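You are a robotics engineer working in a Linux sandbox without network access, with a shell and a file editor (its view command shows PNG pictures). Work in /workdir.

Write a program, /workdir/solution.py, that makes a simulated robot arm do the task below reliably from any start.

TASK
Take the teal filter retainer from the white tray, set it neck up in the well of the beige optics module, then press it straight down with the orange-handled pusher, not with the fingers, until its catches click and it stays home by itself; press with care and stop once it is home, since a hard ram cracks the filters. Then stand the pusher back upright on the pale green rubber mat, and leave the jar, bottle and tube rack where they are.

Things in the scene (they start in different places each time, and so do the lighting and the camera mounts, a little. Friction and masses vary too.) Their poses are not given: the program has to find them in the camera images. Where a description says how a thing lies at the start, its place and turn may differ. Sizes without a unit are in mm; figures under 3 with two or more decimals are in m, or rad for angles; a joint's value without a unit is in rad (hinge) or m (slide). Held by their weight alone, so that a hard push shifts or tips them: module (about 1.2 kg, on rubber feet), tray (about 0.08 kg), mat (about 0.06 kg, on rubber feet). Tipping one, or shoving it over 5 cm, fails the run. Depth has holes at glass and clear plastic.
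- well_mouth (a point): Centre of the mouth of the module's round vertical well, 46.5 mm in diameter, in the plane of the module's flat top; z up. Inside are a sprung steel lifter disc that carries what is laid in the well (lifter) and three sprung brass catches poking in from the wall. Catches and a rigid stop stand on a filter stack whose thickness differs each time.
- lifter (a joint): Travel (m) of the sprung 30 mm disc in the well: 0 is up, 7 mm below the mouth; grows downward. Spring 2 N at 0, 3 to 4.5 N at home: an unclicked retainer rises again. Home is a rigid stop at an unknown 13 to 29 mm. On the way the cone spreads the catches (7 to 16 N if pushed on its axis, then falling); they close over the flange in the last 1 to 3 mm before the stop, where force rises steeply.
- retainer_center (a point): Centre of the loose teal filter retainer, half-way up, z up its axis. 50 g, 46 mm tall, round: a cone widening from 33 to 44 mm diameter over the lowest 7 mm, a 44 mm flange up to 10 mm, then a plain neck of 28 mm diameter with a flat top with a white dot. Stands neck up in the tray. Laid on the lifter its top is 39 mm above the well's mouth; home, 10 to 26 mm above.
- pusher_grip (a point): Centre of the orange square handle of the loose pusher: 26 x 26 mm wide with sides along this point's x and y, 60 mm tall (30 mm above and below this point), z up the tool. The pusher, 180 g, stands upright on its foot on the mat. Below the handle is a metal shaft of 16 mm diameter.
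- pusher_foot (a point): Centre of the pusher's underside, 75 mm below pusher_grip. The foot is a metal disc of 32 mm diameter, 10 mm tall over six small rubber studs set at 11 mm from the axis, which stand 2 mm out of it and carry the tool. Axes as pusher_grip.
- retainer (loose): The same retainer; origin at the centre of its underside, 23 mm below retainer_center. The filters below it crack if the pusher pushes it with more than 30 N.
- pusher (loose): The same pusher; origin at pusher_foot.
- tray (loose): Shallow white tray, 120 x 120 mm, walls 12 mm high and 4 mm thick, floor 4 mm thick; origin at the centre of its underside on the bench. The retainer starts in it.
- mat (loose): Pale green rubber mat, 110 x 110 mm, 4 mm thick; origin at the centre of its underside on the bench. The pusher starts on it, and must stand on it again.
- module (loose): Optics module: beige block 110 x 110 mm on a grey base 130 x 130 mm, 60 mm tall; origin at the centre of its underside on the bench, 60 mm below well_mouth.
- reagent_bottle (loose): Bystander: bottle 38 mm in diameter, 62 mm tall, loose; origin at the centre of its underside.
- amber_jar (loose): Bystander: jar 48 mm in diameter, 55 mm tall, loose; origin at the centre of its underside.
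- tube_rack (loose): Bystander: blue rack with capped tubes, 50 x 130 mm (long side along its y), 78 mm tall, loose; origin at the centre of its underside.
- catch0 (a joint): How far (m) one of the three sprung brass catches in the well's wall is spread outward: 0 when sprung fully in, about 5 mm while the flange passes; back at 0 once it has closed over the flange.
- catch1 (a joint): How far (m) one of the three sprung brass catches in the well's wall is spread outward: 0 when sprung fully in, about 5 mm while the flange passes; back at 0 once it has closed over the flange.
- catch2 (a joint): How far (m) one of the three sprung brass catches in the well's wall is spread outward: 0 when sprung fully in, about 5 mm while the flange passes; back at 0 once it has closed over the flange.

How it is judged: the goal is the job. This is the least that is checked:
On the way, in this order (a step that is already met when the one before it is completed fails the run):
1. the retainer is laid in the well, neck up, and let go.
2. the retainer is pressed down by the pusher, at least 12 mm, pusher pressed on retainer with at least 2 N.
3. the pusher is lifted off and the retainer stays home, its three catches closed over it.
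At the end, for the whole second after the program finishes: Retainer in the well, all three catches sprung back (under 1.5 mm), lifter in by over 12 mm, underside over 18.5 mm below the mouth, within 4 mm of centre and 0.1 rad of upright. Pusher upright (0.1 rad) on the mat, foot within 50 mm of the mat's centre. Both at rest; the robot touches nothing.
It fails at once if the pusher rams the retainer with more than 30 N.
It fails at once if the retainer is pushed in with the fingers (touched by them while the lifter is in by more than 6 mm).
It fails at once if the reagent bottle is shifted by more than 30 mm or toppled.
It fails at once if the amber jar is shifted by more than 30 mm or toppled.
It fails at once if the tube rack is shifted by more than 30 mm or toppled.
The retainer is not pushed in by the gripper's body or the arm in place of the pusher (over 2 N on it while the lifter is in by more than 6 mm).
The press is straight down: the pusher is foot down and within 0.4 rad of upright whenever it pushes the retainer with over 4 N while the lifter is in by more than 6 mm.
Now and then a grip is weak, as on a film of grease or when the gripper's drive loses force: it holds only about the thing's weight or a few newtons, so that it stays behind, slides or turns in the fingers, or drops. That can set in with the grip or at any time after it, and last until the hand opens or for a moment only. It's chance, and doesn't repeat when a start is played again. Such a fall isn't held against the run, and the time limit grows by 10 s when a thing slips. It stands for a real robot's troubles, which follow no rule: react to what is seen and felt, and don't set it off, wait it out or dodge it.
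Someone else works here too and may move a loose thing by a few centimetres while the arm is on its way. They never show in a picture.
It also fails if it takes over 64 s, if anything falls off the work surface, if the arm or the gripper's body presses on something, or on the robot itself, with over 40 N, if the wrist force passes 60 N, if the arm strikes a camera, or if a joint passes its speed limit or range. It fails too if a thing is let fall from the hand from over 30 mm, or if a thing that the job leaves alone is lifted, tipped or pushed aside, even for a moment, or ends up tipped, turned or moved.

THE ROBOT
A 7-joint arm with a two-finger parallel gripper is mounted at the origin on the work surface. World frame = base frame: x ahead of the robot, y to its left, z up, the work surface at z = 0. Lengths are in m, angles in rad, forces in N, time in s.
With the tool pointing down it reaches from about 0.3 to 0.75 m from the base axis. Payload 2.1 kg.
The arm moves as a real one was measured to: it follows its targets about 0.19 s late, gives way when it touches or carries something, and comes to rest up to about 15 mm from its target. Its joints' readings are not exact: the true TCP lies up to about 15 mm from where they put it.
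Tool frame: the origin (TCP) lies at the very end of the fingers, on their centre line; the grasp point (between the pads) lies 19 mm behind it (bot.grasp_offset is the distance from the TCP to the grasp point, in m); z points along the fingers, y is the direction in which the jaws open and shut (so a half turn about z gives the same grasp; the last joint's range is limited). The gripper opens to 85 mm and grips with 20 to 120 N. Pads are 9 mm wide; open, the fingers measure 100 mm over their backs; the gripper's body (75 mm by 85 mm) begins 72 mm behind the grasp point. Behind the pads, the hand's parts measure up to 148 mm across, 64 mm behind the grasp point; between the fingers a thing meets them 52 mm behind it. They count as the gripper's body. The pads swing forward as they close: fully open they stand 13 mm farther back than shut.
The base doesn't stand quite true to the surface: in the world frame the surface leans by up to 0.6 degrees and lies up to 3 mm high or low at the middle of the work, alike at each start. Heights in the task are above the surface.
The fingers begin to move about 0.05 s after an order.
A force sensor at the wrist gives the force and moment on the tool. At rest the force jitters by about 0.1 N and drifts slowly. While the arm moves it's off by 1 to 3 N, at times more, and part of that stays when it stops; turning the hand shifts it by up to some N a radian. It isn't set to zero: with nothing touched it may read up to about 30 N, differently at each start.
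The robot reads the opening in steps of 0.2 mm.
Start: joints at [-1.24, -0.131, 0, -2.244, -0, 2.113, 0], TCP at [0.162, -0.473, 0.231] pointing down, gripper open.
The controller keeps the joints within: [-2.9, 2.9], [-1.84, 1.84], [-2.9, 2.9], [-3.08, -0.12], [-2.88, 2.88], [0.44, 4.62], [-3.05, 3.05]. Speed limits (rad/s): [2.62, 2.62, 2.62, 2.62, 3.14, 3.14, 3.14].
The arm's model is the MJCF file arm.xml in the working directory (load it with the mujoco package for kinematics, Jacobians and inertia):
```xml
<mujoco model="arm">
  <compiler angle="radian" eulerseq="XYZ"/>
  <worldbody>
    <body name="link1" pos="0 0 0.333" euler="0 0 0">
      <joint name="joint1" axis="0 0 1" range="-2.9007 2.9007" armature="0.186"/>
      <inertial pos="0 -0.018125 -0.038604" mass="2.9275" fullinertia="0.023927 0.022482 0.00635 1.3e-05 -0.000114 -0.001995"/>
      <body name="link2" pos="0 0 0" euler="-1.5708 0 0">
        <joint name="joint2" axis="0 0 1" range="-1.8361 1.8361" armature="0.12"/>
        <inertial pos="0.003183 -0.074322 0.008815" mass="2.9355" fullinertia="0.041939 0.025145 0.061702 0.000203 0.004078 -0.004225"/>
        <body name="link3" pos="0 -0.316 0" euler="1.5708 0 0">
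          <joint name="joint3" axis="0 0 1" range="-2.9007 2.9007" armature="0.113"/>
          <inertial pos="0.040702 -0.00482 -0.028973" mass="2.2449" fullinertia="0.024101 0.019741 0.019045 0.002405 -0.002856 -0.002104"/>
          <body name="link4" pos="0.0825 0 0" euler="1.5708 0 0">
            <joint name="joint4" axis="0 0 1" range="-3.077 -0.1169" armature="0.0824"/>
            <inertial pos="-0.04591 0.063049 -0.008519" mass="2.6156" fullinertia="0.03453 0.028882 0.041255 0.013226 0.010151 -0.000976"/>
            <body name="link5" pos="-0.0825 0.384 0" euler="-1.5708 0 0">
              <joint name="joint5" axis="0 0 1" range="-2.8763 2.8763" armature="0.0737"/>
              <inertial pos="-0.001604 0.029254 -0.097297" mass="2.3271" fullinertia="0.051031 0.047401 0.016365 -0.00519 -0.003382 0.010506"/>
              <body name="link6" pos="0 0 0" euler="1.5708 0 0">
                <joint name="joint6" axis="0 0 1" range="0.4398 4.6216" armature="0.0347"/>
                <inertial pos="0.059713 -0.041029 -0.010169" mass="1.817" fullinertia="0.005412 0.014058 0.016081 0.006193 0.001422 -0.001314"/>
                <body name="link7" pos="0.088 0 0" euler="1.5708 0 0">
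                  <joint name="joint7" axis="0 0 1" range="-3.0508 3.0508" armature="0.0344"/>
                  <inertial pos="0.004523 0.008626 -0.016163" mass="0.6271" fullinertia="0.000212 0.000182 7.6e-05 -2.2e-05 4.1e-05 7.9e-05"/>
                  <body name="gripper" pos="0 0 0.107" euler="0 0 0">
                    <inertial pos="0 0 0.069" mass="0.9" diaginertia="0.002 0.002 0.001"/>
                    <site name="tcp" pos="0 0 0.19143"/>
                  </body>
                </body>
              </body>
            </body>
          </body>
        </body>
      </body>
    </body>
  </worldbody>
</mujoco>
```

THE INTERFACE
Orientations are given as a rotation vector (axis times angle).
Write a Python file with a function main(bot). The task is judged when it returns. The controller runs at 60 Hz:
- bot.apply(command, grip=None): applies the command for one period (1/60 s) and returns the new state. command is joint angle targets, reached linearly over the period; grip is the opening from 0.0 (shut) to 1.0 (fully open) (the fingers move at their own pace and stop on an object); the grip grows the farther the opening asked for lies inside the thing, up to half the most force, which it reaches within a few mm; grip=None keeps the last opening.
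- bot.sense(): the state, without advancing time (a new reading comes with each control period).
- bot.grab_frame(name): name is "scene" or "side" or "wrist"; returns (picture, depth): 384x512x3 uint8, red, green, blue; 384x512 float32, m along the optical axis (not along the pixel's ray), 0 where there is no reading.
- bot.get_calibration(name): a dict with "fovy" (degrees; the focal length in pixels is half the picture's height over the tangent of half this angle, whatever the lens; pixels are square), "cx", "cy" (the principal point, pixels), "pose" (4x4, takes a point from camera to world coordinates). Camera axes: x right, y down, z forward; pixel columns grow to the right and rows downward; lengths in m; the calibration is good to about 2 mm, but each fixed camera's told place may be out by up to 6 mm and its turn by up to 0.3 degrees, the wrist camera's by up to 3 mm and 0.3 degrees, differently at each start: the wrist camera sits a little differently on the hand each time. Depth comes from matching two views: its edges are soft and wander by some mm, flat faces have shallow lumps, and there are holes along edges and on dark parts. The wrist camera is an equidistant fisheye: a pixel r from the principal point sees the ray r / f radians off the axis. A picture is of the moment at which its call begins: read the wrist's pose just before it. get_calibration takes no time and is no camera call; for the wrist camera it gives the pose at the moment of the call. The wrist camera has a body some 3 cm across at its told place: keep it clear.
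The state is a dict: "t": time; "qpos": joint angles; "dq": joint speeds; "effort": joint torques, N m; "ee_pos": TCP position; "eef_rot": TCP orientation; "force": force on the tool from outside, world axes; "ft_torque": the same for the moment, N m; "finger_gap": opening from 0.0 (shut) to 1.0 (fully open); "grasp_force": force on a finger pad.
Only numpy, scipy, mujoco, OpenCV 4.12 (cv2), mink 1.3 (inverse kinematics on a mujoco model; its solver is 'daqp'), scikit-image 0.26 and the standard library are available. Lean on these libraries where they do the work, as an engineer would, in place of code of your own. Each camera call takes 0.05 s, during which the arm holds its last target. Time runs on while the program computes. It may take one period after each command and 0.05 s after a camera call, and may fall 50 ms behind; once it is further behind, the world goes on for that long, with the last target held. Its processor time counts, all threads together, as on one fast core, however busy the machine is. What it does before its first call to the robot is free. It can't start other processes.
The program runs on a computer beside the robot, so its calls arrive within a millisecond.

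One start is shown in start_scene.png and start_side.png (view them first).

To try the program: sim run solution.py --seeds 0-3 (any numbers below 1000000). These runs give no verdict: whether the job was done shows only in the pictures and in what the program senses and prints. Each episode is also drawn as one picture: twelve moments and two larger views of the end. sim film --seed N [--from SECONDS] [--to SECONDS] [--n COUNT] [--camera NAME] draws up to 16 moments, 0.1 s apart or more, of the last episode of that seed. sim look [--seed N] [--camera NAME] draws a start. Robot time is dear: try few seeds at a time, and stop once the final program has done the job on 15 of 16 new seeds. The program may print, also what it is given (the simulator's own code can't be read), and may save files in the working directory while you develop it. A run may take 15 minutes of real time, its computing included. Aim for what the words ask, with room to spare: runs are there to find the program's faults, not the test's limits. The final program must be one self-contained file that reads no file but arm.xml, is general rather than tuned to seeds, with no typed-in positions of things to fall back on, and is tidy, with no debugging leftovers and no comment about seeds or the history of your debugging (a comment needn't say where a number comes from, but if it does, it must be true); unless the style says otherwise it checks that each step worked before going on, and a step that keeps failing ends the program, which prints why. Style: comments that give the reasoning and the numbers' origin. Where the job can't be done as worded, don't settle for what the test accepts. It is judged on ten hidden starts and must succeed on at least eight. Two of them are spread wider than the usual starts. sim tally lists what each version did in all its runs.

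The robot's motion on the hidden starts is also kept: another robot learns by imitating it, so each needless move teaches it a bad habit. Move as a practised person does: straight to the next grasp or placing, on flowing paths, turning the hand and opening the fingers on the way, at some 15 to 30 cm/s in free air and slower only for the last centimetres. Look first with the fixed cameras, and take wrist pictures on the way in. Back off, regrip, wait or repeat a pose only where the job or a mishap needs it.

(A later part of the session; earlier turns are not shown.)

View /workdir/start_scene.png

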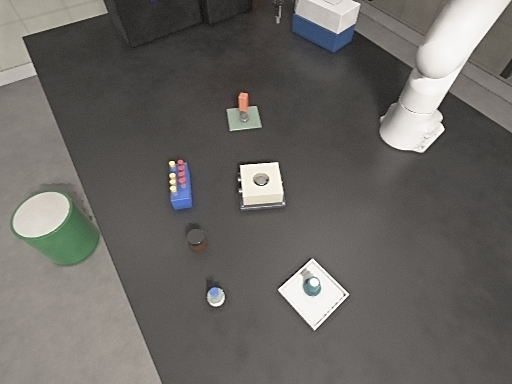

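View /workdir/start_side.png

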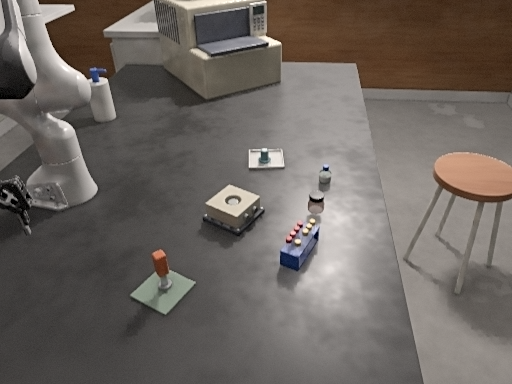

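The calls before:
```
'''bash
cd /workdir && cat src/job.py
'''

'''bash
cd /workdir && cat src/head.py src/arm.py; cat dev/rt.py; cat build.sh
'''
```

```text
# ---------------------------------------------------------------------------------------
# The job
# ---------------------------------------------------------------------------------------
OPEN = 0.056                # leaves 14 mm beside the neck, 10 mm beside a handle's corners
GLANCE = 0.15               # motion between two wrist pictures
HEADROOM = 0.02             # kept between whatever travels and whatever it passes over
LAID_TOP = LIFTER_TOP + RETAINER_HEIGHT
TRIES = 4
# The hand's half-sizes along tool x and y, by distance behind the fingertips: pads, links,
# body and wrist camera, from the task description and the hand's own depth picture.
HAND_OUTLINE = np.array([[0, 25, 45, 85, 91, 140, 150],
                         [7, 14, 21, 21, 38, 38, 85],
                         [38, 45, 55, 74, 74, 74, 74]]) / 1e3

# The press. Logged presses show the catches resisting evenly for about 6.5 mm, letting go
# over the next 3 mm, and the stop coming 3 mm after that.
PRESS_SPEED = 0.022
CATCH_FORCE = 5.            # more than the lifter's 4.5 N, less than the catches' least 7 N
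CATCH_EDGE, CATCH_PAST = 0.0062, 0.009
HOME_FORCE = 11.            # past the catches, only the stop can resist with this much
MOST_FORCE = 23.            # above catches and lifter together (20.5 N), well short of 30 N

# hang: how far the underside is carried below the fingertips. grip: how far up the axis a
# fallen one is gripped. profile: corners of its outline as (height, radius) in mm.
Item = namedtuple("Item", "name find in_hand colour height width weight hang grip profile")
# The fingertips stay 8 mm above the flange, and so 11 mm above the module at the well.
RETAINER = Item("retainer", find_retainer, retainer_in_hand, TEAL, RETAINER_HEIGHT, NECK_WIDTH,
                RETAINER_WEIGHT, hang=0.018, grip=0.031,
                profile=((0, 0), (0, 16.5), (7, 22), (10, 22), (10, 14), (46, 14), (46, 0)))
# The pads lie wholly on the handle, whose top stays 27 mm short of the hand.
PUSHER = Item("pusher", find_pusher, pusher_in_hand, ORANGE, PUSHER_HEIGHT, HANDLE_WIDTH,
              PUSHER_WEIGHT, hang=0.061, grip=0.078,
              profile=((2, 0), (2, 16), (12, 16), (12, 8), (45, 8), (45, 14.5), (105, 14.5),
                       (105, 0)))


class Mishap(Exception):
    """A step did not work, and may be tried again."""


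class Astray(Mishap):
    """Something is not where it was last seen."""

    def __init__(self, name):
        super().__init__(f"the {name} is not where it was last seen")
        self.name = name


class BadGrip(Mishap):
    """What is held has to be gripped afresh."""


class GiveUp(Exception):
    """The job cannot be finished."""


def room(pose, points):
    """The gap between the open hand in a pose and the nearest of some points on things' tops."""
    x, y, z = ((np.vstack([points, points * [1, 1, 0.5]]) - pose[:3]) @ attitude(pose)).T
    behind, half_x, half_y = HAND_OUTLINE
    outside = [abs(x) - np.interp(-z, behind, half_x), abs(y) - np.interp(-z, behind, half_y), z]
    return np.max(outside, axis=0).min()


def raised(pose, z):
    return np.r_[pose[:2], z, pose[3:]]


def slanted(grip_point, bearing, lean, yaw):
    """The pose that has a point 10 mm behind the fingertips, the hand leaning to `bearing`."""
    toward = np.array([np.cos(bearing), np.sin(bearing)])
    tcp = grip_point - 0.010 * np.r_[np.sin(lean) * toward, np.cos(lean)]
    return np.r_[tcp, yaw, lean * turned(toward, np.pi / 2)]


class Job:
    def __init__(self, bot):
        self.bot = bot
        self.lenses = {name: pixel_rays(bot.get_calibration(name), name == "wrist")
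                       for name in ("scene", "side", "wrist")}
        self.arm = Arm(bot)
        self.seen = {}              # the latest sighting of retainer, pusher, well and mat
        self.bystanders = None      # points on the tops of the other things
        self.first_rest = {}        # where each thing was first picked up
        self.held = None
        self.hang = 0.              # from the fingertips down to the held thing's underside
        self.offset = np.zeros(2)   # from the TCP to the held thing's axis, at zero yaw
        self.rest = None            # where the held thing last stood
        self.misses = 0             # pictures in a row that did not show it upright
        self.presses = 0

    def say(self, text):
        print(f"{self.arm.now:5.1f} s  {text}")

    # -- Looking ------------------------------------------------------------------------

    def look(self, camera="wrist"):
        arm = self.arm
        arm.step(hold=SHUTTER)
        state, pose = self.bot.sense(), self.bot.get_calibration(camera)["pose"]
        rgb, depth = self.bot.grab_frame(camera)
        arm.state = self.bot.sense()
        if camera != "wrist":
            return View(rgb, depth, self.lenses[camera], pose, np.array([np.mean(REACH), 0, 0]))
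        view = WristView(rgb, depth, self.lenses[camera], pose, state)
        arm.bench.add(view.bench, arm.now, 0.5)
        return view

    def find_from_afar(self, name, cameras, views):
        """Asks the cameras in turn; `views` keeps their pictures for further questions."""
        find = {"retainer": lambda view: rough_place(view, TEAL),
                "pusher": lambda view: rough_place(view, ORANGE),
                "mat": lambda view: rough_place(view, GREEN, 0.002),
                "well": rough_module}[name]
        for camera in cameras:
            if camera not in views:
                views[camera] = self.look(camera)
            sighting = find(views[camera])
            if sighting:
                self.seen[name] = sighting
                return True
        return False

    def survey(self):
        views = {}
        for name in ("retainer", "pusher", "well", "mat"):
            if not self.find_from_afar(name, ("scene", "side"), views):
                raise GiveUp(f"the fixed cameras do not show the {name}")
        for item, floor in ((RETAINER, TRAY_FLOOR), (PUSHER, MAT_TOP)):
            self.seen[item.name] = Sighting(self.seen[item.name].xy, floor + item.height)
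        # Depth smears edges along the rays, so the rims of things are left out, and with
        # them the only things over 90 mm tall: the pusher and the robot.
        view = views["scene"]
        points = view.points(view.valid & ~grown(view.valid & (view.height < 0.02), 1)
                             & ~grown(view.valid & (view.height > 0.09), 5))
        for name, radius in (("retainer", 0.035), ("pusher", 0.035), ("well", 0.085)):
            points = points[apart(points, self.seen[name].xy) > radius]
        self.bystanders = points[in_reach(points)]

    def glance(self, name, find):
        """One wrist picture: checks what is held, and updates where `name` is."""
        view = self.look()
        if self.held:
            self.check_hold(view)
        near = self.seen[name].xy
        sighting = find(view, near) if apart(view.pivot, near) < 0.15 else None
        if sighting:
            self.seen[name] = sighting
        return sighting

    def check_hold(self, view):
        """Measures how the held thing hangs. If it has crept down in the air, the path is
        raised to match; if it has stayed behind or turned, it needs a new grip."""
        arm, item = self.arm, self.held
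        top = item.in_hand(view)
        self.misses = 0 if top is not None else self.misses + 1
        if self.misses > 1:
            raise BadGrip(f"the {item.name} no longer hangs upright in the fingers")
        if top is None:
            return
        # The pads centre both things alike, so the neck's y holds for the handle too.
        self.offset = np.where(np.isnan(top[:2]), self.offset, top[:2] * [1, -1])
        slide = item.height + top[Z] - self.hang
        if abs(slide) < 0.001:
            return
        self.hang += slide
        if self.hang > item.height - 0.003:
            raise BadGrip(f"the {item.name} slipped from the pads")
        if self.hang > item.hang + 0.004 and abs(view.pivot[Z] - self.hang - self.rest[Z]) < 0.003:
            raise BadGrip(f"the {item.name} stayed behind")
        if slide > 0.003:
            self.say(f"the {item.name} slid {slide * 1e3:.0f} mm in the fingers")
        arm.move(stroke_time(slide), z=arm.path.goal[Z] + slide)

    # -- Getting about ------------------------------------------------------------------

    def obstacles(self, but=None):
        """Points on top of everything that stands on the bench."""
        well = self.seen["well"]
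        grid = (np.indices((9, 9)).reshape(2, -1).T / 4 - 1) * MODULE_HALF
        module = np.c_[well.xy + turned(grid, well.yaw), np.full(len(grid), well.top)]
        parts = [self.bystanders, module]
        for item in (RETAINER, PUSHER):
            if item not in (self.held, but):
                parts.append([[*self.seen[item.name].xy, self.seen[item.name].top]])
        return np.vstack(parts)

    def easy_yaw(self, xy):
        """The yaw that the hand has at xy if the wrist does not turn on the way."""
        pose = self.arm.path.goal
        return pose[YAW] + np.arctan2(xy[Y], xy[X]) - np.arctan2(pose[Y], pose[X])

    def travel(self, xy, z, yaw):
        """Plans one arc to xy that ends at height z, or higher if things there need it.
        Rising, crossing and sinking overlap as far as the things under the path allow."""
        arm = self.arm
        start = arm.path.goal.copy()
        distance, turn = apart(xy, start), abs(yaw - start[YAW])
        shares, points = np.linspace(0, 1, 40), self.obstacles()
        # 60 mm covers the open fingers' half-width and the fixed cameras' error.
        line = np.linspace(start[:2], xy, len(shares))
        under = cKDTree(points[:, :2]).query_ball_point(line, 0.06)
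        tops = np.array([points[i, Z].max(initial=TRAY_WALL) for i in under])
        needed = tops + HEADROOM + self.hang
        z = max(z, needed[-1])
        crest = max(needed.max() + 0.003, z, start[Z])
        rise, cross = stroke_time(crest - start[Z]), stroke_time(distance, turn)
        sink = max(1.3 * stroke_time(crest - z), cross / 2)
        across = progress(shares * cross, cross)
        under_way = (across * distance > 0.003) | (across * turn > 0.1)

        def clears(cross_from, sink_from):
            t = cross_from + shares * cross
            height = (start[Z] + (crest - start[Z]) * progress(t, rise)
                      - (crest - z) * progress(t - sink_from, sink))
            return np.all((height > np.interp(across, shares, needed) - 0.005)[under_way])

        cross_from = next((t for t in np.arange(0, rise, 0.03) if clears(t, rise + cross)), rise)
        arrival = cross_from + cross
        sink_from = next((t for t in np.arange(max(arrival - sink, 0), arrival, 0.03)
                          if clears(cross_from, t)), arrival)
        arm.move(rise, z=crest)
        arm.move(cross, arm.now + cross_from, xy=xy, yaw=yaw)
        arm.move(sink, arm.now + sink_from, z=z)

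    def steer(self, xy, yaw):
        """Bends the path towards a fresh aim."""
        arm = self.arm
        shift, turn = apart(xy, arm.path.goal), yaw - arm.path.goal[YAW]
        if shift > 0.0003 or abs(turn) > 0.04:
            time_to_spare = min(0.5, arm.path.end - arm.now)
            arm.move(max(stroke_time(shift, turn), time_to_spare), xy=xy, yaw=yaw)

    def wait(self, until):
        """Runs on, all the while feeling that a held thing is still between the pads."""
        while self.arm.now < until:
            self.arm.step()
            if self.held and self.arm.gap < self.held.width - 0.006:
                raise BadGrip(f"the {self.held.name} slipped from the pads")

    def close_in(self, name, find, aim, hover, speed):
        """Travels to `hover` above the xy, z and yaw given by aim() and flows on into the
        last descent, at a mean `speed`. Wrist pictures of `name` steer all the way."""
        arm = self.arm
        xy, z, yaw = aim()
        self.travel(xy, z + hover, yaw)
        last_seen = -np.inf
        while True:
            if (self.held or apart(arm.tcp, xy) < 0.2) and self.glance(name, find):
                last_seen = arm.now
                xy, z, yaw = aim()
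                self.steer(xy, yaw)
            # The descent starts 0.3 s before the hand is lined up: in that time it covers
            # less than the hover height.
            lined_up = arm.path.time_within([0.004, 0.004, 0.03, 0.1, 0.05, 0.05], arm.now)
            if arm.now - last_seen < 0.7 and lined_up - 0.3 < arm.now + GLANCE:
                break
            if arm.now > arm.path.end + 0.6:
                raise Astray(name)
            self.wait(arm.now + GLANCE)

        z = aim()[1]
        drop = arm.path.goal[Z] - z
        arm.move(max(drop / speed, stroke_time(drop)), max(arm.now, lined_up - 0.3), z=z)
        finish = arm.path.end
        while arm.now + GLANCE < finish - 0.3:
            self.wait(arm.now + GLANCE)
            if self.glance(name, find):
                xy, _, yaw = aim()
                if apart(xy, arm.path.goal) > 0.008:    # too much to make up this low
                    raise Astray(name)
                self.steer(xy, yaw)

    def bring_to(self, name, find, height, hover):
        """Brings the held thing's underside down to `height` over the middle of `name`."""
        yaw = self.easy_yaw(self.seen[name].xy)
        self.close_in(name, find, lambda: (self.seen[name].xy - turned(self.offset, yaw),
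                                           height + self.hang, yaw), hover, speed=0.04)
        self.wait(self.arm.path.end)

    # -- Gripping -----------------------------------------------------------------------

    def grip(self, item):
        """Closes the fingers as the hand comes to rest, and checks what they hold."""
        arm = self.arm
        arm.run_until(arm.path.end - 0.1)
        arm.opening = item.width - 0.012    # far enough inside for the full grip
        deadline, gaps = arm.now + 1., deque([np.inf], maxlen=4)
        while arm.now < deadline and (gaps[0] - arm.gap > 0.0003 or arm.state["grasp_force"] < 3):
            gaps.append(arm.gap)
            arm.step()
        self.held, self.misses, arm.load = item, 0, item.weight
        if abs(arm.gap - item.width) > 0.005:   # a true grip reads 1 to 3 mm under
            raise BadGrip(f"the fingers did not close squarely on the {item.name}")

    def let_go(self):
        arm, item = self.arm, self.held
        self.seen[item.name] = Sighting(arm.tcp[:2], arm.tcp[Z] - self.hang + item.height)
        self.held, self.hang, arm.load, arm.opening = None, 0., 0., OPEN
        self.offset[X] = 0.
        deadline = arm.now + 0.8
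        while arm.gap < item.width + 0.014 and arm.now < deadline:
            arm.step()

    def pick(self, item):
        arm = self.arm
        arm.opening = OPEN
        xy, top, _ = self.seen[item.name]
        z, easy = top - item.height + item.hang, self.easy_yaw(xy)
< truncated lines 310-327 >
...oke_time(z - arm.path.goal[Z]), z=z)
        else:
            self.close_in(item.name, item.find, aim, item.height - item.hang + 0.03, speed=0.07)
        xy, top, _ = self.seen[item.name]
        self.hang, self.rest = item.hang, np.r_[xy, top - item.height]
        self.first_rest.setdefault(item.name, self.rest)
        self.grip(item)

    # -- The three steps ----------------------------------------------------------------

    def retainer_is_laid(self):
        xy, top, _ = self.seen["retainer"]
        return apart(xy, self.seen["well"].xy) < 0.004 and abs(top - LAID_TOP) < 0.004

    def lay_retainer(self):
        arm = self.arm
        if not self.held:
            if self.retainer_is_laid():
                return
            self.pick(RETAINER)
        # The descent ends at the lifter's measured height: its 2 N are too little to feel.
        self.bring_to("well", find_well, LIFTER_TOP, hover=0.035)
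        if arm.tcp[Z] - arm.path.goal[Z] > 0.004:
            raise Mishap("the retainer did not go into the well")
        self.let_go()
        if not (self.glance("retainer", find_retainer) and self.retainer_is_laid()):
            raise Mishap("the retainer does not sit on the lifter")

    def press(self):
        """Pushes down until the stop is felt.

        The arm is a 5.5 kg mass on a soft spring. Left to itself it would lunge into the
        stop when the catches let go, at about twice their force, and the servo's delay is
        too long to brake once that is felt. So the push is taken off ahead of time, from
        where the catches were first met. The gains were tuned on a model of that lunge."""
        arm = self.arm
        zero, deadline = np.mean(arm.recent_forces), arm.now + 10.
        effort, caught, heights = 3.5, None, deque([np.inf], maxlen=9)
        self.presses += 1
        try:
            while True:
                force = arm.state["force"][Z] - zero
                foot, speed = arm.tcp[Z] - self.hang, arm.sinking
                if caught is None and force > CATCH_FORCE:
                    caught = foot
                advance = -np.inf if caught is None else caught - foot
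                if advance < 0.003 and force < CATCH_FORCE - 2:     # only a bump
                    caught = None
                heights.append(foot)
                # If a press has failed, the feel of the click is not trusted again.
                clicked = advance > CATCH_PAST and self.presses == 1
                stalled = heights[0] - foot < 0.0005
                if force > MOST_FORCE or (clicked and stalled and force > HOME_FORCE):
                    return
                if foot < MODULE_TOP + 0.006:       # home is at least 10 mm above the mouth
                    self.presses -= 1
                    raise BadGrip("the pusher slid up in the fingers")
                if arm.now > deadline:
                    raise Mishap("the press met no stop")

                # The effort builds up while the hand is slower than asked: gently on the
                # light lifter, briskly on the catches, and slowly as the force gets high.
                rate = (600 if caught is None else 1600) * (PRESS_SPEED - speed)
                effort += PERIOD * (min(rate, 15.) if force > 16 else rate)
                effort = np.clip(effort, 0, MOST_FORCE + 7)
                # Moving near the edge, or running away, the push drops to the lifter's.
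                at_edge = advance + SERVO_DELAY * speed > CATCH_EDGE or speed > 0.05
                relief = np.clip((speed - 0.003) / 0.019, 0, 1) if at_edge else 0.
                if relief:
                    effort = min(effort, force + 0.5)
                damping = 45 * (speed - PRESS_SPEED)
                arm.push = effort - relief * max(effort - CATCH_FORCE, 0.) - damping
                arm.path.reset([*arm.path.goal[:2], arm.tcp[Z], *arm.path.goal[3:]])
                arm.step()
        finally:
            arm.push = None

    def press_home(self):
        arm = self.arm
        if not self.held:
            self.pick(PUSHER)
        self.bring_to("well", find_well, LAID_TOP + 0.001, hover=0.025)
        self.rest = np.r_[self.seen["well"].xy, LAID_TOP]
        self.press()
        self.rest[Z] = arm.tcp[Z] - self.hang
        # Unclicked, the retainer follows the pusher up until its flange is above the mouth.
        # Home, the flange stays at least 10 mm below it and the top at most 26 mm above.
        clear = LAID_TOP + HEADROOM + self.hang
        arm.move(stroke_time(clear - arm.path.goal[Z]), z=clear)
        arm.run_until(arm.now + 0.62 * (arm.path.end - arm.now))
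        flange = flange_height(self.look(), self.seen["well"].xy)
        if flange is None or flange > MODULE_TOP - 0.006 or self.rest[Z] > MODULE_TOP + 0.029:
            raise Mishap("the retainer did not stay home")
        self.seen["retainer"] = Sighting(self.seen["well"].xy, self.rest[Z])

    def pusher_is_back(self):
        xy, top, _ = self.seen["pusher"]
        # Within 35 mm of the middle, the whole 32 mm foot is on the 110 mm mat.
        return apart(xy, self.seen["mat"].xy) < 0.035 and abs(top - MAT_TOP - PUSHER_HEIGHT) < 0.003

    def return_pusher(self):
        arm = self.arm
        if not self.held and not self.pusher_is_back():
            self.pick(PUSHER)
        if self.held:
            # Aimed 1 mm low, so that the studs surely carry it when the fingers open.
            self.bring_to("mat", find_mat, MAT_TOP - 0.001, hover=0.03)
            self.let_go()
        clear = max(MAT_TOP + PUSHER_HEIGHT + 0.03, arm.path.goal[Z])
        arm.move(stroke_time(clear - arm.path.goal[Z]), z=clear)
        arm.run_until(arm.path.end)
        if not (self.glance("pusher", find_pusher) and self.pusher_is_back()):
            raise Mishap("the pusher does not stand on the mat")

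    # -- Putting things right -----------------------------------------------------------

    def safe_spot(self, item):
        """A place known to be flat and free: the middle of the mat, or the spot in the tray."""
        if item is PUSHER:
            return np.r_[self.seen["mat"].xy, MAT_TOP]
        return self.first_rest.get(item.name, np.r_[self.seen[item.name].xy, TRAY_FLOOR])

    def give_up_grip(self):
        """Opens the hand, first setting down whatever still hangs in it."""
        arm, item = self.arm, self.held
        top = item.in_hand(self.look())
        if top is not None:
            self.hang = item.height + top[Z]
        between_pads = arm.gap > arm.opening + 0.0006
        strayed = apart(arm.path.goal, self.rest)
        standing = strayed < 0.03 and arm.tcp[Z] - self.hang < self.rest[Z] + 0.003
        if between_pads and not standing:
            if strayed > 0.012:
                self.rest = self.safe_spot(item)
                hover = self.rest[Z] + self.hang + 0.03
                self.travel(self.rest[:2], hover, self.easy_yaw(self.rest))
                arm.run_until(arm.path.end - 0.2)
            z = self.rest[Z] + self.hang
            arm.move(1.3 * stroke_time(arm.path.goal[Z] - z), xy=self.rest[:2], z=z)
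            arm.run_until(arm.path.end)
        self.let_go()
        # After a slide in the press, the hand has sunk too far to see the handle's top.
        sunk = self.rest[Z] + item.hang - arm.path.goal[Z]
        if sunk > 0.003:
            arm.move(1.3 * stroke_time(sunk), z=arm.path.goal[Z] + sunk)
            arm.run_until(arm.path.end)

    def righting_moves(self, item, grip_point, axis, clutter):
        """Pairs of poses to take a fallen thing in and to put it down in, best first.

        Gripped with the hand leaning towards its top, it comes upright when the hand leans
        the other way. If something is in the way of that, it is first laid down elsewhere."""
        bearing, fall = np.arctan2(axis[Y], axis[X]), np.arccos(axis[Z])
        easy = np.arctan2(grip_point[Y], grip_point[X])
        yaws = sorted(easy + wrap(bearing + np.array([0, np.pi]) - easy, 2 * np.pi),
                      key=lambda yaw: abs(yaw - self.arm.path.goal[YAW]))
        turns = np.array([0, 1, -1, 2, -2, 3, -3, 4, -4]) * np.pi / 4
        spot = self.safe_spot(item) + [0, 0, item.grip]
        # Leaning over 1.25 rad to set it down, the hand's body would come near the bench.
        leans = [fall] if fall < 0.6 else [lean for lean in (0.8, 0.55, 0.4) if fall - lean < 1.25]
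        for lean, yaw, turn in product(leans, yaws, turns):
            yield (slanted(grip_point, bearing, lean, yaw),
                   slanted(spot, bearing + turn, lean - fall, yaw + turn))
        for turn, distance, way in product(turns, (0.05, 0.1), np.arange(8) * np.pi / 4):
            # 19 mm up, the neck's axis and the handle's are just clear of the bench.
            aside = np.r_[grip_point[:2] + turned(np.array([distance, 0]), way), 0.019]
            if (apart(clutter, aside).min() > 0.8 * item.height + 0.01
                    and room(slanted(aside, bearing + turn, 0.8, bearing + turn), clutter) > 0.015):
                for yaw in yaws:
                    yield slanted(grip_point, bearing, 0, yaw), slanted(aside, 0, 0, yaw + turn)

    def plan_righting(self, item, grip_point, axis, view):
        """The first righting move that keeps clear of the neighbours and that the joints
        allow, as poses and the time for each: above, take, lift, across, put."""
        arm = self.arm
        # What the wrist camera sees now adds the tray's walls and anything that has moved.
        seen = view.points(view.valid & ~grown(view.fingers, 8)
                           & ~grown(view.valid & (view.height < MAT_TOP + 0.003), 2))[::10]
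        along = np.clip((seen - grip_point) @ axis, -item.grip, item.height - item.grip)
        own = apart(seen, grip_point + np.outer(along, axis)) < 0.026
        low = seen[:, Z] < MODULE_TOP + 0.005       # higher up are smears off the fingers
        clutter = np.vstack([self.obstacles(but=item), seen[low & ~own]])
        here, lift = arm.path.goal, clutter[:, Z].max() + HEADROOM + item.grip
        for take, put in self.righting_moves(item, grip_point, axis, clutter):
            if room(take, clutter) < 0.002 or room(put, clutter) < 0.01:
                continue
            poses = [here, raised(take, here[Z]), take, raised(take, lift), raised(put, lift), put]
            q, times = arm.planned[-1][1], []
            for start, end in zip(poses, poses[1:]):
                q, duration = arm.rehearse(q, start, end)
                if q is None:
                    break
                times.append(max(duration, 1.3 * stroke_time(np.linalg.norm((end - start)[:3]))))
            else:
                return poses[1:], times
        raise GiveUp(f"the {item.name} has fallen where the hand cannot stand it up")

    def follow(self, poses, times):
        """Runs through poses, rounding the corners a little."""
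        arm = self.arm
        arm.step()
        for pose, duration in zip(poses, times):
            arm.path.add(pose, max(arm.now, arm.path.end - 0.2), duration)
        self.wait(arm.path.end)

    def right(self, item, grip_point, axis, view):
        """Stands a fallen thing up, or lays it where that can be done."""
        arm = self.arm
        (above, take, *onward), times = self.plan_righting(item, grip_point, axis, view)
        self.follow([above], times)
        # Leaning shifts the joint readings' error, and a round thing may have rolled on.
        again = find_fallen(self.look(), item, grip_point)
        if again and np.linalg.norm(again[0] - grip_point) < 0.015 and again[1] @ axis > 0.95:
            shift = np.r_[again[0] - grip_point, 0, 0, 0]
            self.follow([take + shift], times[1:])
            try:
                self.grip(item)
                self.follow([onward[0] + shift, *onward[1:]], times[2:])
            except BadGrip as mishap:
                self.say(mishap)
                arm.halt()
                arm.run_until(arm.path.end)
            self.let_go()
            self.seen[item.name] = Sighting(arm.tcp[:2], item.height)
        # The fingers leave straight up; only above the thing does the hand straighten.
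        start = arm.path.goal
        above = raised(start, max(start[Z], above[Z], item.height + 0.04))
        upright = np.r_[above[:4], 0, 0]
        _, duration = arm.rehearse(arm.planned[-1][1], above, upright)
        self.follow([above, upright], [stroke_time(above[Z] - start[Z]), duration])

    def find_again(self, item):
        """Finds a thing that is not where it was meant to be, and sees that it stands."""
        arm = self.arm
        for _ in range(TRIES + 1):
            view = self.look()
            sighting = item.find(view, self.seen[item.name].xy)
            if sighting:
                self.seen[item.name] = sighting
                return
            if not self.find_from_afar(item.name, ("wrist", "scene", "side"), {"wrist": view}):
                # The hand may be hiding it from all three.
                arm.move(stroke_time(0.08), z=min(arm.path.goal[Z] + 0.08, 0.3))
                arm.run_until(arm.path.end)
                continue
            xy, top, _ = self.seen[item.name]
            self.travel(xy, max(top + 0.04, 0.11), self.easy_yaw(xy))
            arm.run_until(arm.path.end)
            view = self.look()
            fallen = not item.find(view, xy) and find_fallen(view, item, xy)
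            if fallen:
                self.say(f"the {item.name} has fallen over")
                self.right(item, *fallen, view)
        raise GiveUp(f"the {item.name} cannot be found standing")

    def recover(self, mishap, item):
        """Brings things to a state from which the step can start again."""
        self.arm.halt()
        self.arm.run_until(self.arm.path.end)
        if self.held and isinstance(mishap, BadGrip):
            self.give_up_grip()
        if not self.held:
            self.find_again(item)
        elif isinstance(mishap, Astray):
            self.find_from_afar(mishap.name, ("scene", "side", "wrist"), {})

    def run(self):
        self.survey()
        steps = ((self.lay_retainer, RETAINER, "the retainer is laid in the well"),
                 (self.press_home, PUSHER, "the retainer stays home"),
                 (self.return_pusher, PUSHER, "the pusher stands on the mat"))
        for step, item, outcome in steps:
            for attempt in range(1, TRIES + 1):
                try:
                    step()
                    break
                except Mishap as mishap:
                    if attempt == TRIES:
                        raise GiveUp(f"{TRIES} tries failed; the last time {mishap}") from None
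                    self.say(mishap)
                    self.recover(mishap, item)
            self.say(outcome)


def main(bot):
    job = Job(bot)
    try:
        job.run()
    except GiveUp as reason:
        job.say(f"stopping: {reason}")
        job.arm.halt()
        job.arm.run_until(job.arm.path.end)
```

```text
"""Seat the filter retainer in the optics module and press it home with the pusher.

The fixed cameras give the layout. The wrist camera then steers every approach, since the
joint readings misplace the hand by far more than the well's 1.25 mm of play. Heights are
reckoned from the bench, which each picture measures anew. Units are m, rad, N and s.
"""
from collections import deque, namedtuple
from itertools import product

import cv2
import mink
import mujoco
import numpy as np
from scipy.optimize import least_squares
from scipy.spatial import cKDTree
from scipy.spatial.transform import Rotation

# Sizes from the task description.
GAP_MAX = 0.085
MODULE_TOP, MODULE_HALF, WELL_RADIUS = 0.060, 0.055, 0.02325
LIFTER_TOP = MODULE_TOP - 0.007
RETAINER_HEIGHT, NECK_WIDTH, RETAINER_WEIGHT = 0.046, 0.028, 0.5
PUSHER_HEIGHT, HANDLE_HEIGHT, HANDLE_WIDTH, PUSHER_WEIGHT = 0.105, 0.060, 0.026, 1.8
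MAT_TOP, MAT_HALF, TRAY_FLOOR, TRAY_WALL = 0.004, 0.055, 0.004, 0.012
REACH = (0.25, 0.85)        # the arm's 0.3 to 0.75 m, with room for a thing's own size


# ---------------------------------------------------------------------------------------
# Motion
# ---------------------------------------------------------------------------------------
PERIOD = 1 / 60
SHUTTER = 0.05              # a camera call holds the arm's target this long

# The arm's servo, fitted to logged targets, angles and torques: springs and dampers on the
# joints plus a set at the flange, acting on a delayed target, against dry joint friction.
SERVO_DELAY = 0.07
JOINT_SPRING = np.diag([40., 30, 50, 25, 35, 25, 10])
JOINT_DAMPER = np.diag([4., 6, 5, 5, 3, 2, 1])
FLANGE_SPRING = np.diag([400.] * 3 + [15.] * 3)
FLANGE_DAMPER = np.diag([37.] * 3 + [2.] * 3)
JOINT_FRICTION = np.array([0.8, 1.2, 0.4, 0.9, 0.85, 0.65, 0.43])
JOINT_SAG = np.array([0.2, -1.15, 0, 0.3, 0, 0.1, 0])
# Feedback on top, tuned on a model of that servo to settle within 1 mm without hunting.
ERROR_GAIN, TRIM_RATE = 0.7, 3.
# The arm's spare freedom is spent on keeping joint 3 still, so the elbow stays up.
POSTURE_COST = np.array([1e-4, 1e-4, 1e-2, 1e-4, 1e-4, 1e-4, 1e-4])

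# Cruising speeds (m/s, rad/s) and the time taken to reach them.
CRUISE, CRUISE_TURN, RUN_UP = 0.27, 1.2, 0.45

# A pose is the TCP's x, y and height, the hand's yaw, and a horizontal rotation vector
# that swings the hand out of the vertical.
X, Y, Z, YAW = range(4)
POSE_PARTS = {"xy": slice(0, 2), "z": Z, "yaw": YAW, "swing": slice(4, 6)}
POINT_DOWN = np.diag([1., -1, -1])


def progress(t, duration):
    """The share of a stroke done at time t: smooth run-up, cruise, smooth run-down."""
    ramp = min(RUN_UP, duration / 2)

    def covered(s):
        u = np.clip(s / ramp, 0, 1)
        return ramp * (u ** 3 - u ** 4 / 2) + np.maximum(s - ramp, 0)

    return (covered(t) - covered(t - duration + ramp)) / (duration - ramp)


def stroke_time(distance, turn=0.):
    """A stroke too short to reach cruising speed keeps the same acceleration."""
    cruising = max(abs(distance) / CRUISE, abs(turn) / CRUISE_TURN)
    return cruising + RUN_UP if cruising > RUN_UP else max(2 * np.sqrt(cruising * RUN_UP), 0.3)


def attitude(pose):
    """The tool's axes in a pose."""
    turn = Rotation.from_rotvec([*pose[4:], 0]) * Rotation.from_euler("z", pose[YAW])
    return turn.as_matrix() @ POINT_DOWN


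class Strokes:
    """A sum of smooth strokes. They overlap freely, so corners are rounded and a goal can
    be corrected on the way without stopping."""

    def __init__(self, start):
        self.reset(start)

    def reset(self, value):
        self.goal = np.array(value, float)
        self.strokes = []
        self.end = 0.

    def add(self, goal, start, duration):
        self.strokes.append((goal - self.goal, start, duration))
        self.goal = np.array(goal, float)
        self.end = max(self.end, start + duration)

    def at(self, t):
        return self.goal - sum(step * (1 - progress(t - start, duration))
                               for step, start, duration in self.strokes if t < start + duration)

    def time_within(self, tolerance, t):
        """The first time from t on at which the goal is within a tolerance."""
        while np.any(abs(self.at(t) - self.goal) > tolerance):
            t += 0.05
        return t


class Kinematics:
    """Inverse kinematics that carries on from its last solution."""

    def __init__(self, model, q):
        self.configuration = mink.Configuration(model, np.array(q))
        self.tool = mink.FrameTask("tcp", "site", position_cost=1., orientation_cost=0.5)
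        self.posture = mink.PostureTask(model, cost=POSTURE_COST)
        self.posture.set_target(model.jnt_range.mean(axis=1))
        self.limits = [mink.ConfigurationLimit(model)]

    def solve(self, position, axes):
        self.tool.set_target(
            mink.SE3.from_rotation_and_translation(mink.SO3.from_matrix(axes), position))
        for _ in range(2):
            change = mink.solve_ik(self.configuration, [self.tool, self.posture], 1., "daqp",
                                   damping=1e-6, limits=self.limits)
            self.configuration.integrate_inplace(change, 1.)
        return self.configuration.q


class Arm:
    """Follows a tool path whose heights and tilts are reckoned from the bench as the wrist
    camera sees it. The servo alone lags 0.19 s and sticks millimetres short, so its
    damping, inertia and friction are fed forward and what remains is fed back."""

    def __init__(self, bot):
        self.model = mujoco.MjModel.from_xml_path("arm.xml")
        self.bot = bot
        self.state = bot.sense()
        self.ik = Kinematics(self.model, self.state["qpos"])
        axes = Rotation.from_rotvec(self.state["eef_rot"]).as_matrix()
        self.path = Strokes([*self.state["ee_pos"], np.arctan2(axes[Y, X], axes[X, X]), 0, 0])
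        self.bench = Strokes([0, 0, 0])     # its height under the TCP and its two slopes
        self.planned = deque([(self.now, self.state["qpos"])], maxlen=12)
        self.trim = JOINT_SAG.copy()
        self.opening = GAP_MAX
        self.load = 0.                      # weight carried
        self.push = None                    # downward force asked for while pressing
        self.sinking = 0.                   # the TCP's measured downward speed
        self.recent_forces = deque(maxlen=6)

    @property
    def now(self):
        return self.state["t"]

    @property
    def tcp(self):
        return self.state["ee_pos"] - [0, 0, self.bench.goal[0]]

    @property
    def gap(self):
        return self.state["finger_gap"] * GAP_MAX

    def reference(self, t):
        """Where the path wants the tool at time t, in the frame of the joint readings."""
        pose, (floor, *slope) = self.path.at(t), self.bench.at(t)
        axes = Rotation.from_rotvec([*slope, 0]).as_matrix() @ attitude(pose)
        return pose[:3] + [0, 0, floor], axes

    def step(self, hold=0.):
        """One control period. A target about to be held for a picture is aimed at the
        middle of the hold, which keeps the motion even."""
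        self.state = self.bot.sense()
        t, h = self.now + PERIOD + hold / 2, 2 * PERIOD
        references = [self.reference(t + offset) for offset in (-h, 0, h)]
        q = self.ik.solve(*references[1])
        self.planned.append((t, q))

        data = self.ik.configuration.data
        flange, tool, inertial = np.zeros((6, 7)), np.zeros((6, 7)), np.zeros(7)
        mujoco.mj_forward(self.model, data)
        mujoco.mj_jacBody(self.model, data, flange[:3], flange[3:], self.model.body("gripper").id)
        mujoco.mj_jacSite(self.model, data, tool[:3], tool[3:], self.model.site("tcp").id)
        spring = JOINT_SPRING + flange.T @ FLANGE_SPRING @ flange
        damper = JOINT_DAMPER + flange.T @ FLANGE_DAMPER @ flange
        to_joints = np.linalg.solve(tool.T @ tool + np.diag(POSTURE_COST ** 2 + 1e-6), tool.T)
        before, after = (to_joints @ np.r_[p1 - p0, Rotation.from_matrix(r1 @ r0.T).as_rotvec()] / h
                         for (p0, r0), (p1, r1) in zip(references, references[1:]))
        speed = (before + after) / 2
        mujoco.mj_mulM(self.model, data, inertial, (after - before) / h)

        times, angles = zip(*self.planned)
        due = [np.interp(self.now - SERVO_DELAY, times, joint) for joint in np.transpose(angles)]
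        error = due - self.state["qpos"]
        if self.push is not None:       # the force asked for replaces the vertical feedback
            error -= to_joints[:, Z] * (tool[Z] @ error)
        # The integral trims what is static; at speed the error is mostly one of timing.
        rate = TRIM_RATE / (1 + speed @ speed / 0.3 ** 2)
        self.trim = np.clip(self.trim + rate * PERIOD * spring @ error,
                            JOINT_SAG - 1.5 * JOINT_FRICTION, JOINT_SAG + 1.5 * JOINT_FRICTION)
        # Friction is offset by a little less than its full value, so that it still damps.
        torque = (damper @ speed + inertial + self.trim
                  + 0.9 * JOINT_FRICTION * np.tanh((speed + 4 * error) / 0.02)
                  + tool[Z] * (self.load - (self.push or 0.)))
        target = q + ERROR_GAIN * error + np.linalg.solve(spring, torque)
        low, high = self.model.jnt_range.T
        target = np.clip(target, low + 0.02, high - 0.02)
        self.state = self.bot.apply(target, self.opening / GAP_MAX)
        self.sinking = -tool[Z] @ self.state["dq"]
        self.recent_forces.append(self.state["force"][Z])

    def run_until(self, t):
        while self.now < t:
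            self.step()

    def move(self, duration, start=None, **parts):
        """Adds a stroke that changes the named parts of the pose."""
        pose = self.path.goal.copy()
        for name, value in parts.items():
            pose[POSE_PARTS[name]] = value
        self.path.add(pose, self.now if start is None else start, duration)

    def halt(self, duration=0.25):
        """Brakes smoothly: the second half of a stroke that peaks at the present speed."""
        here = self.path.at(self.now)
        coast = (here - self.path.at(self.now - PERIOD)) / PERIOD * duration / 2
        self.path.reset(here - coast)
        self.path.add(here + coast, self.now - duration, 2 * duration)

    def rehearse(self, q, start, end):
        """Tries a move between two poses on the model. Returns the joint angles at its end,
        or None if it comes near a joint's limit, and its time at 1.2 rad/s a joint."""
        ik, (low, high) = Kinematics(self.model, q), self.model.jnt_range.T
        poses = np.linspace(start, end, 13)
        angles = np.array([ik.solve(pose[:3], attitude(pose)) for pose in poses])
        duration = abs(np.diff(angles, axis=0)).max() * (len(poses) - 1) / 1.2 + RUN_UP
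        missed = np.linalg.norm(ik.tool.compute_error(ik.configuration)) > 0.003
        cramped = np.any((angles < low + 0.12) | (angles > high - 0.12))
        return None if missed or cramped else angles[-1], duration


exec(open('dev/lib.py').read())
for fn in sorted(glob.glob('data/run_*')):
    k=fn[9:13];log,fr=load(k);r=rough_place(view(fr[0]),TEAL);H=[];miss=[];A=[];T=0;P=[];pm=[]
    for f in fr:
        if f[0]!='wrist': continue
        v=view(f);t0=time.process_time()
        if f[5]=='retainer':
            h=retainer_in_hand(v);H.append(h) if h is not None else miss.append(round(f[1]['t'],1))
        elif f[5]=='pusher':
            h=pusher_in_hand(v);P.append(h) if h is not None else pm.append(round(f[1]['t'],1))
        elif not H and apart(v.pivot,r.xy)<.1: A.append(S(find_retainer(v,r.xy)))
        T=max(T,time.process_time()-t0)
    H=np.array(H)*1e3;print(k,len(H),np.median(H,0).round(1),np.median(abs(H-np.median(H,0)),0).round(2),'miss',miss,'pm',len(P),pm,*A[:6],round(T*1e3))
    i=[i for i,f in enumerate(fr) if f[5]=='pusher']
    if i:
        v=view(fr[i[0]]);h=pusher_in_hand(v);Q=[find_pusher(view(f),v.pivot) for f in fr[i[0]-4:i[0]]]
        print('      ',h[0].round(4),[None if q is None else (v.in_tool_axes(np.r_[q.xy,q.top])[:2]*1e3).round(1).tolist() for q in Q])
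cat src/head.py src/arm.py src/vision.py src/job.py > solution.py; (cat solution.py; echo "FAULTS=${1:-[]}"; cat dev/harness.py) > dev/run.py
```

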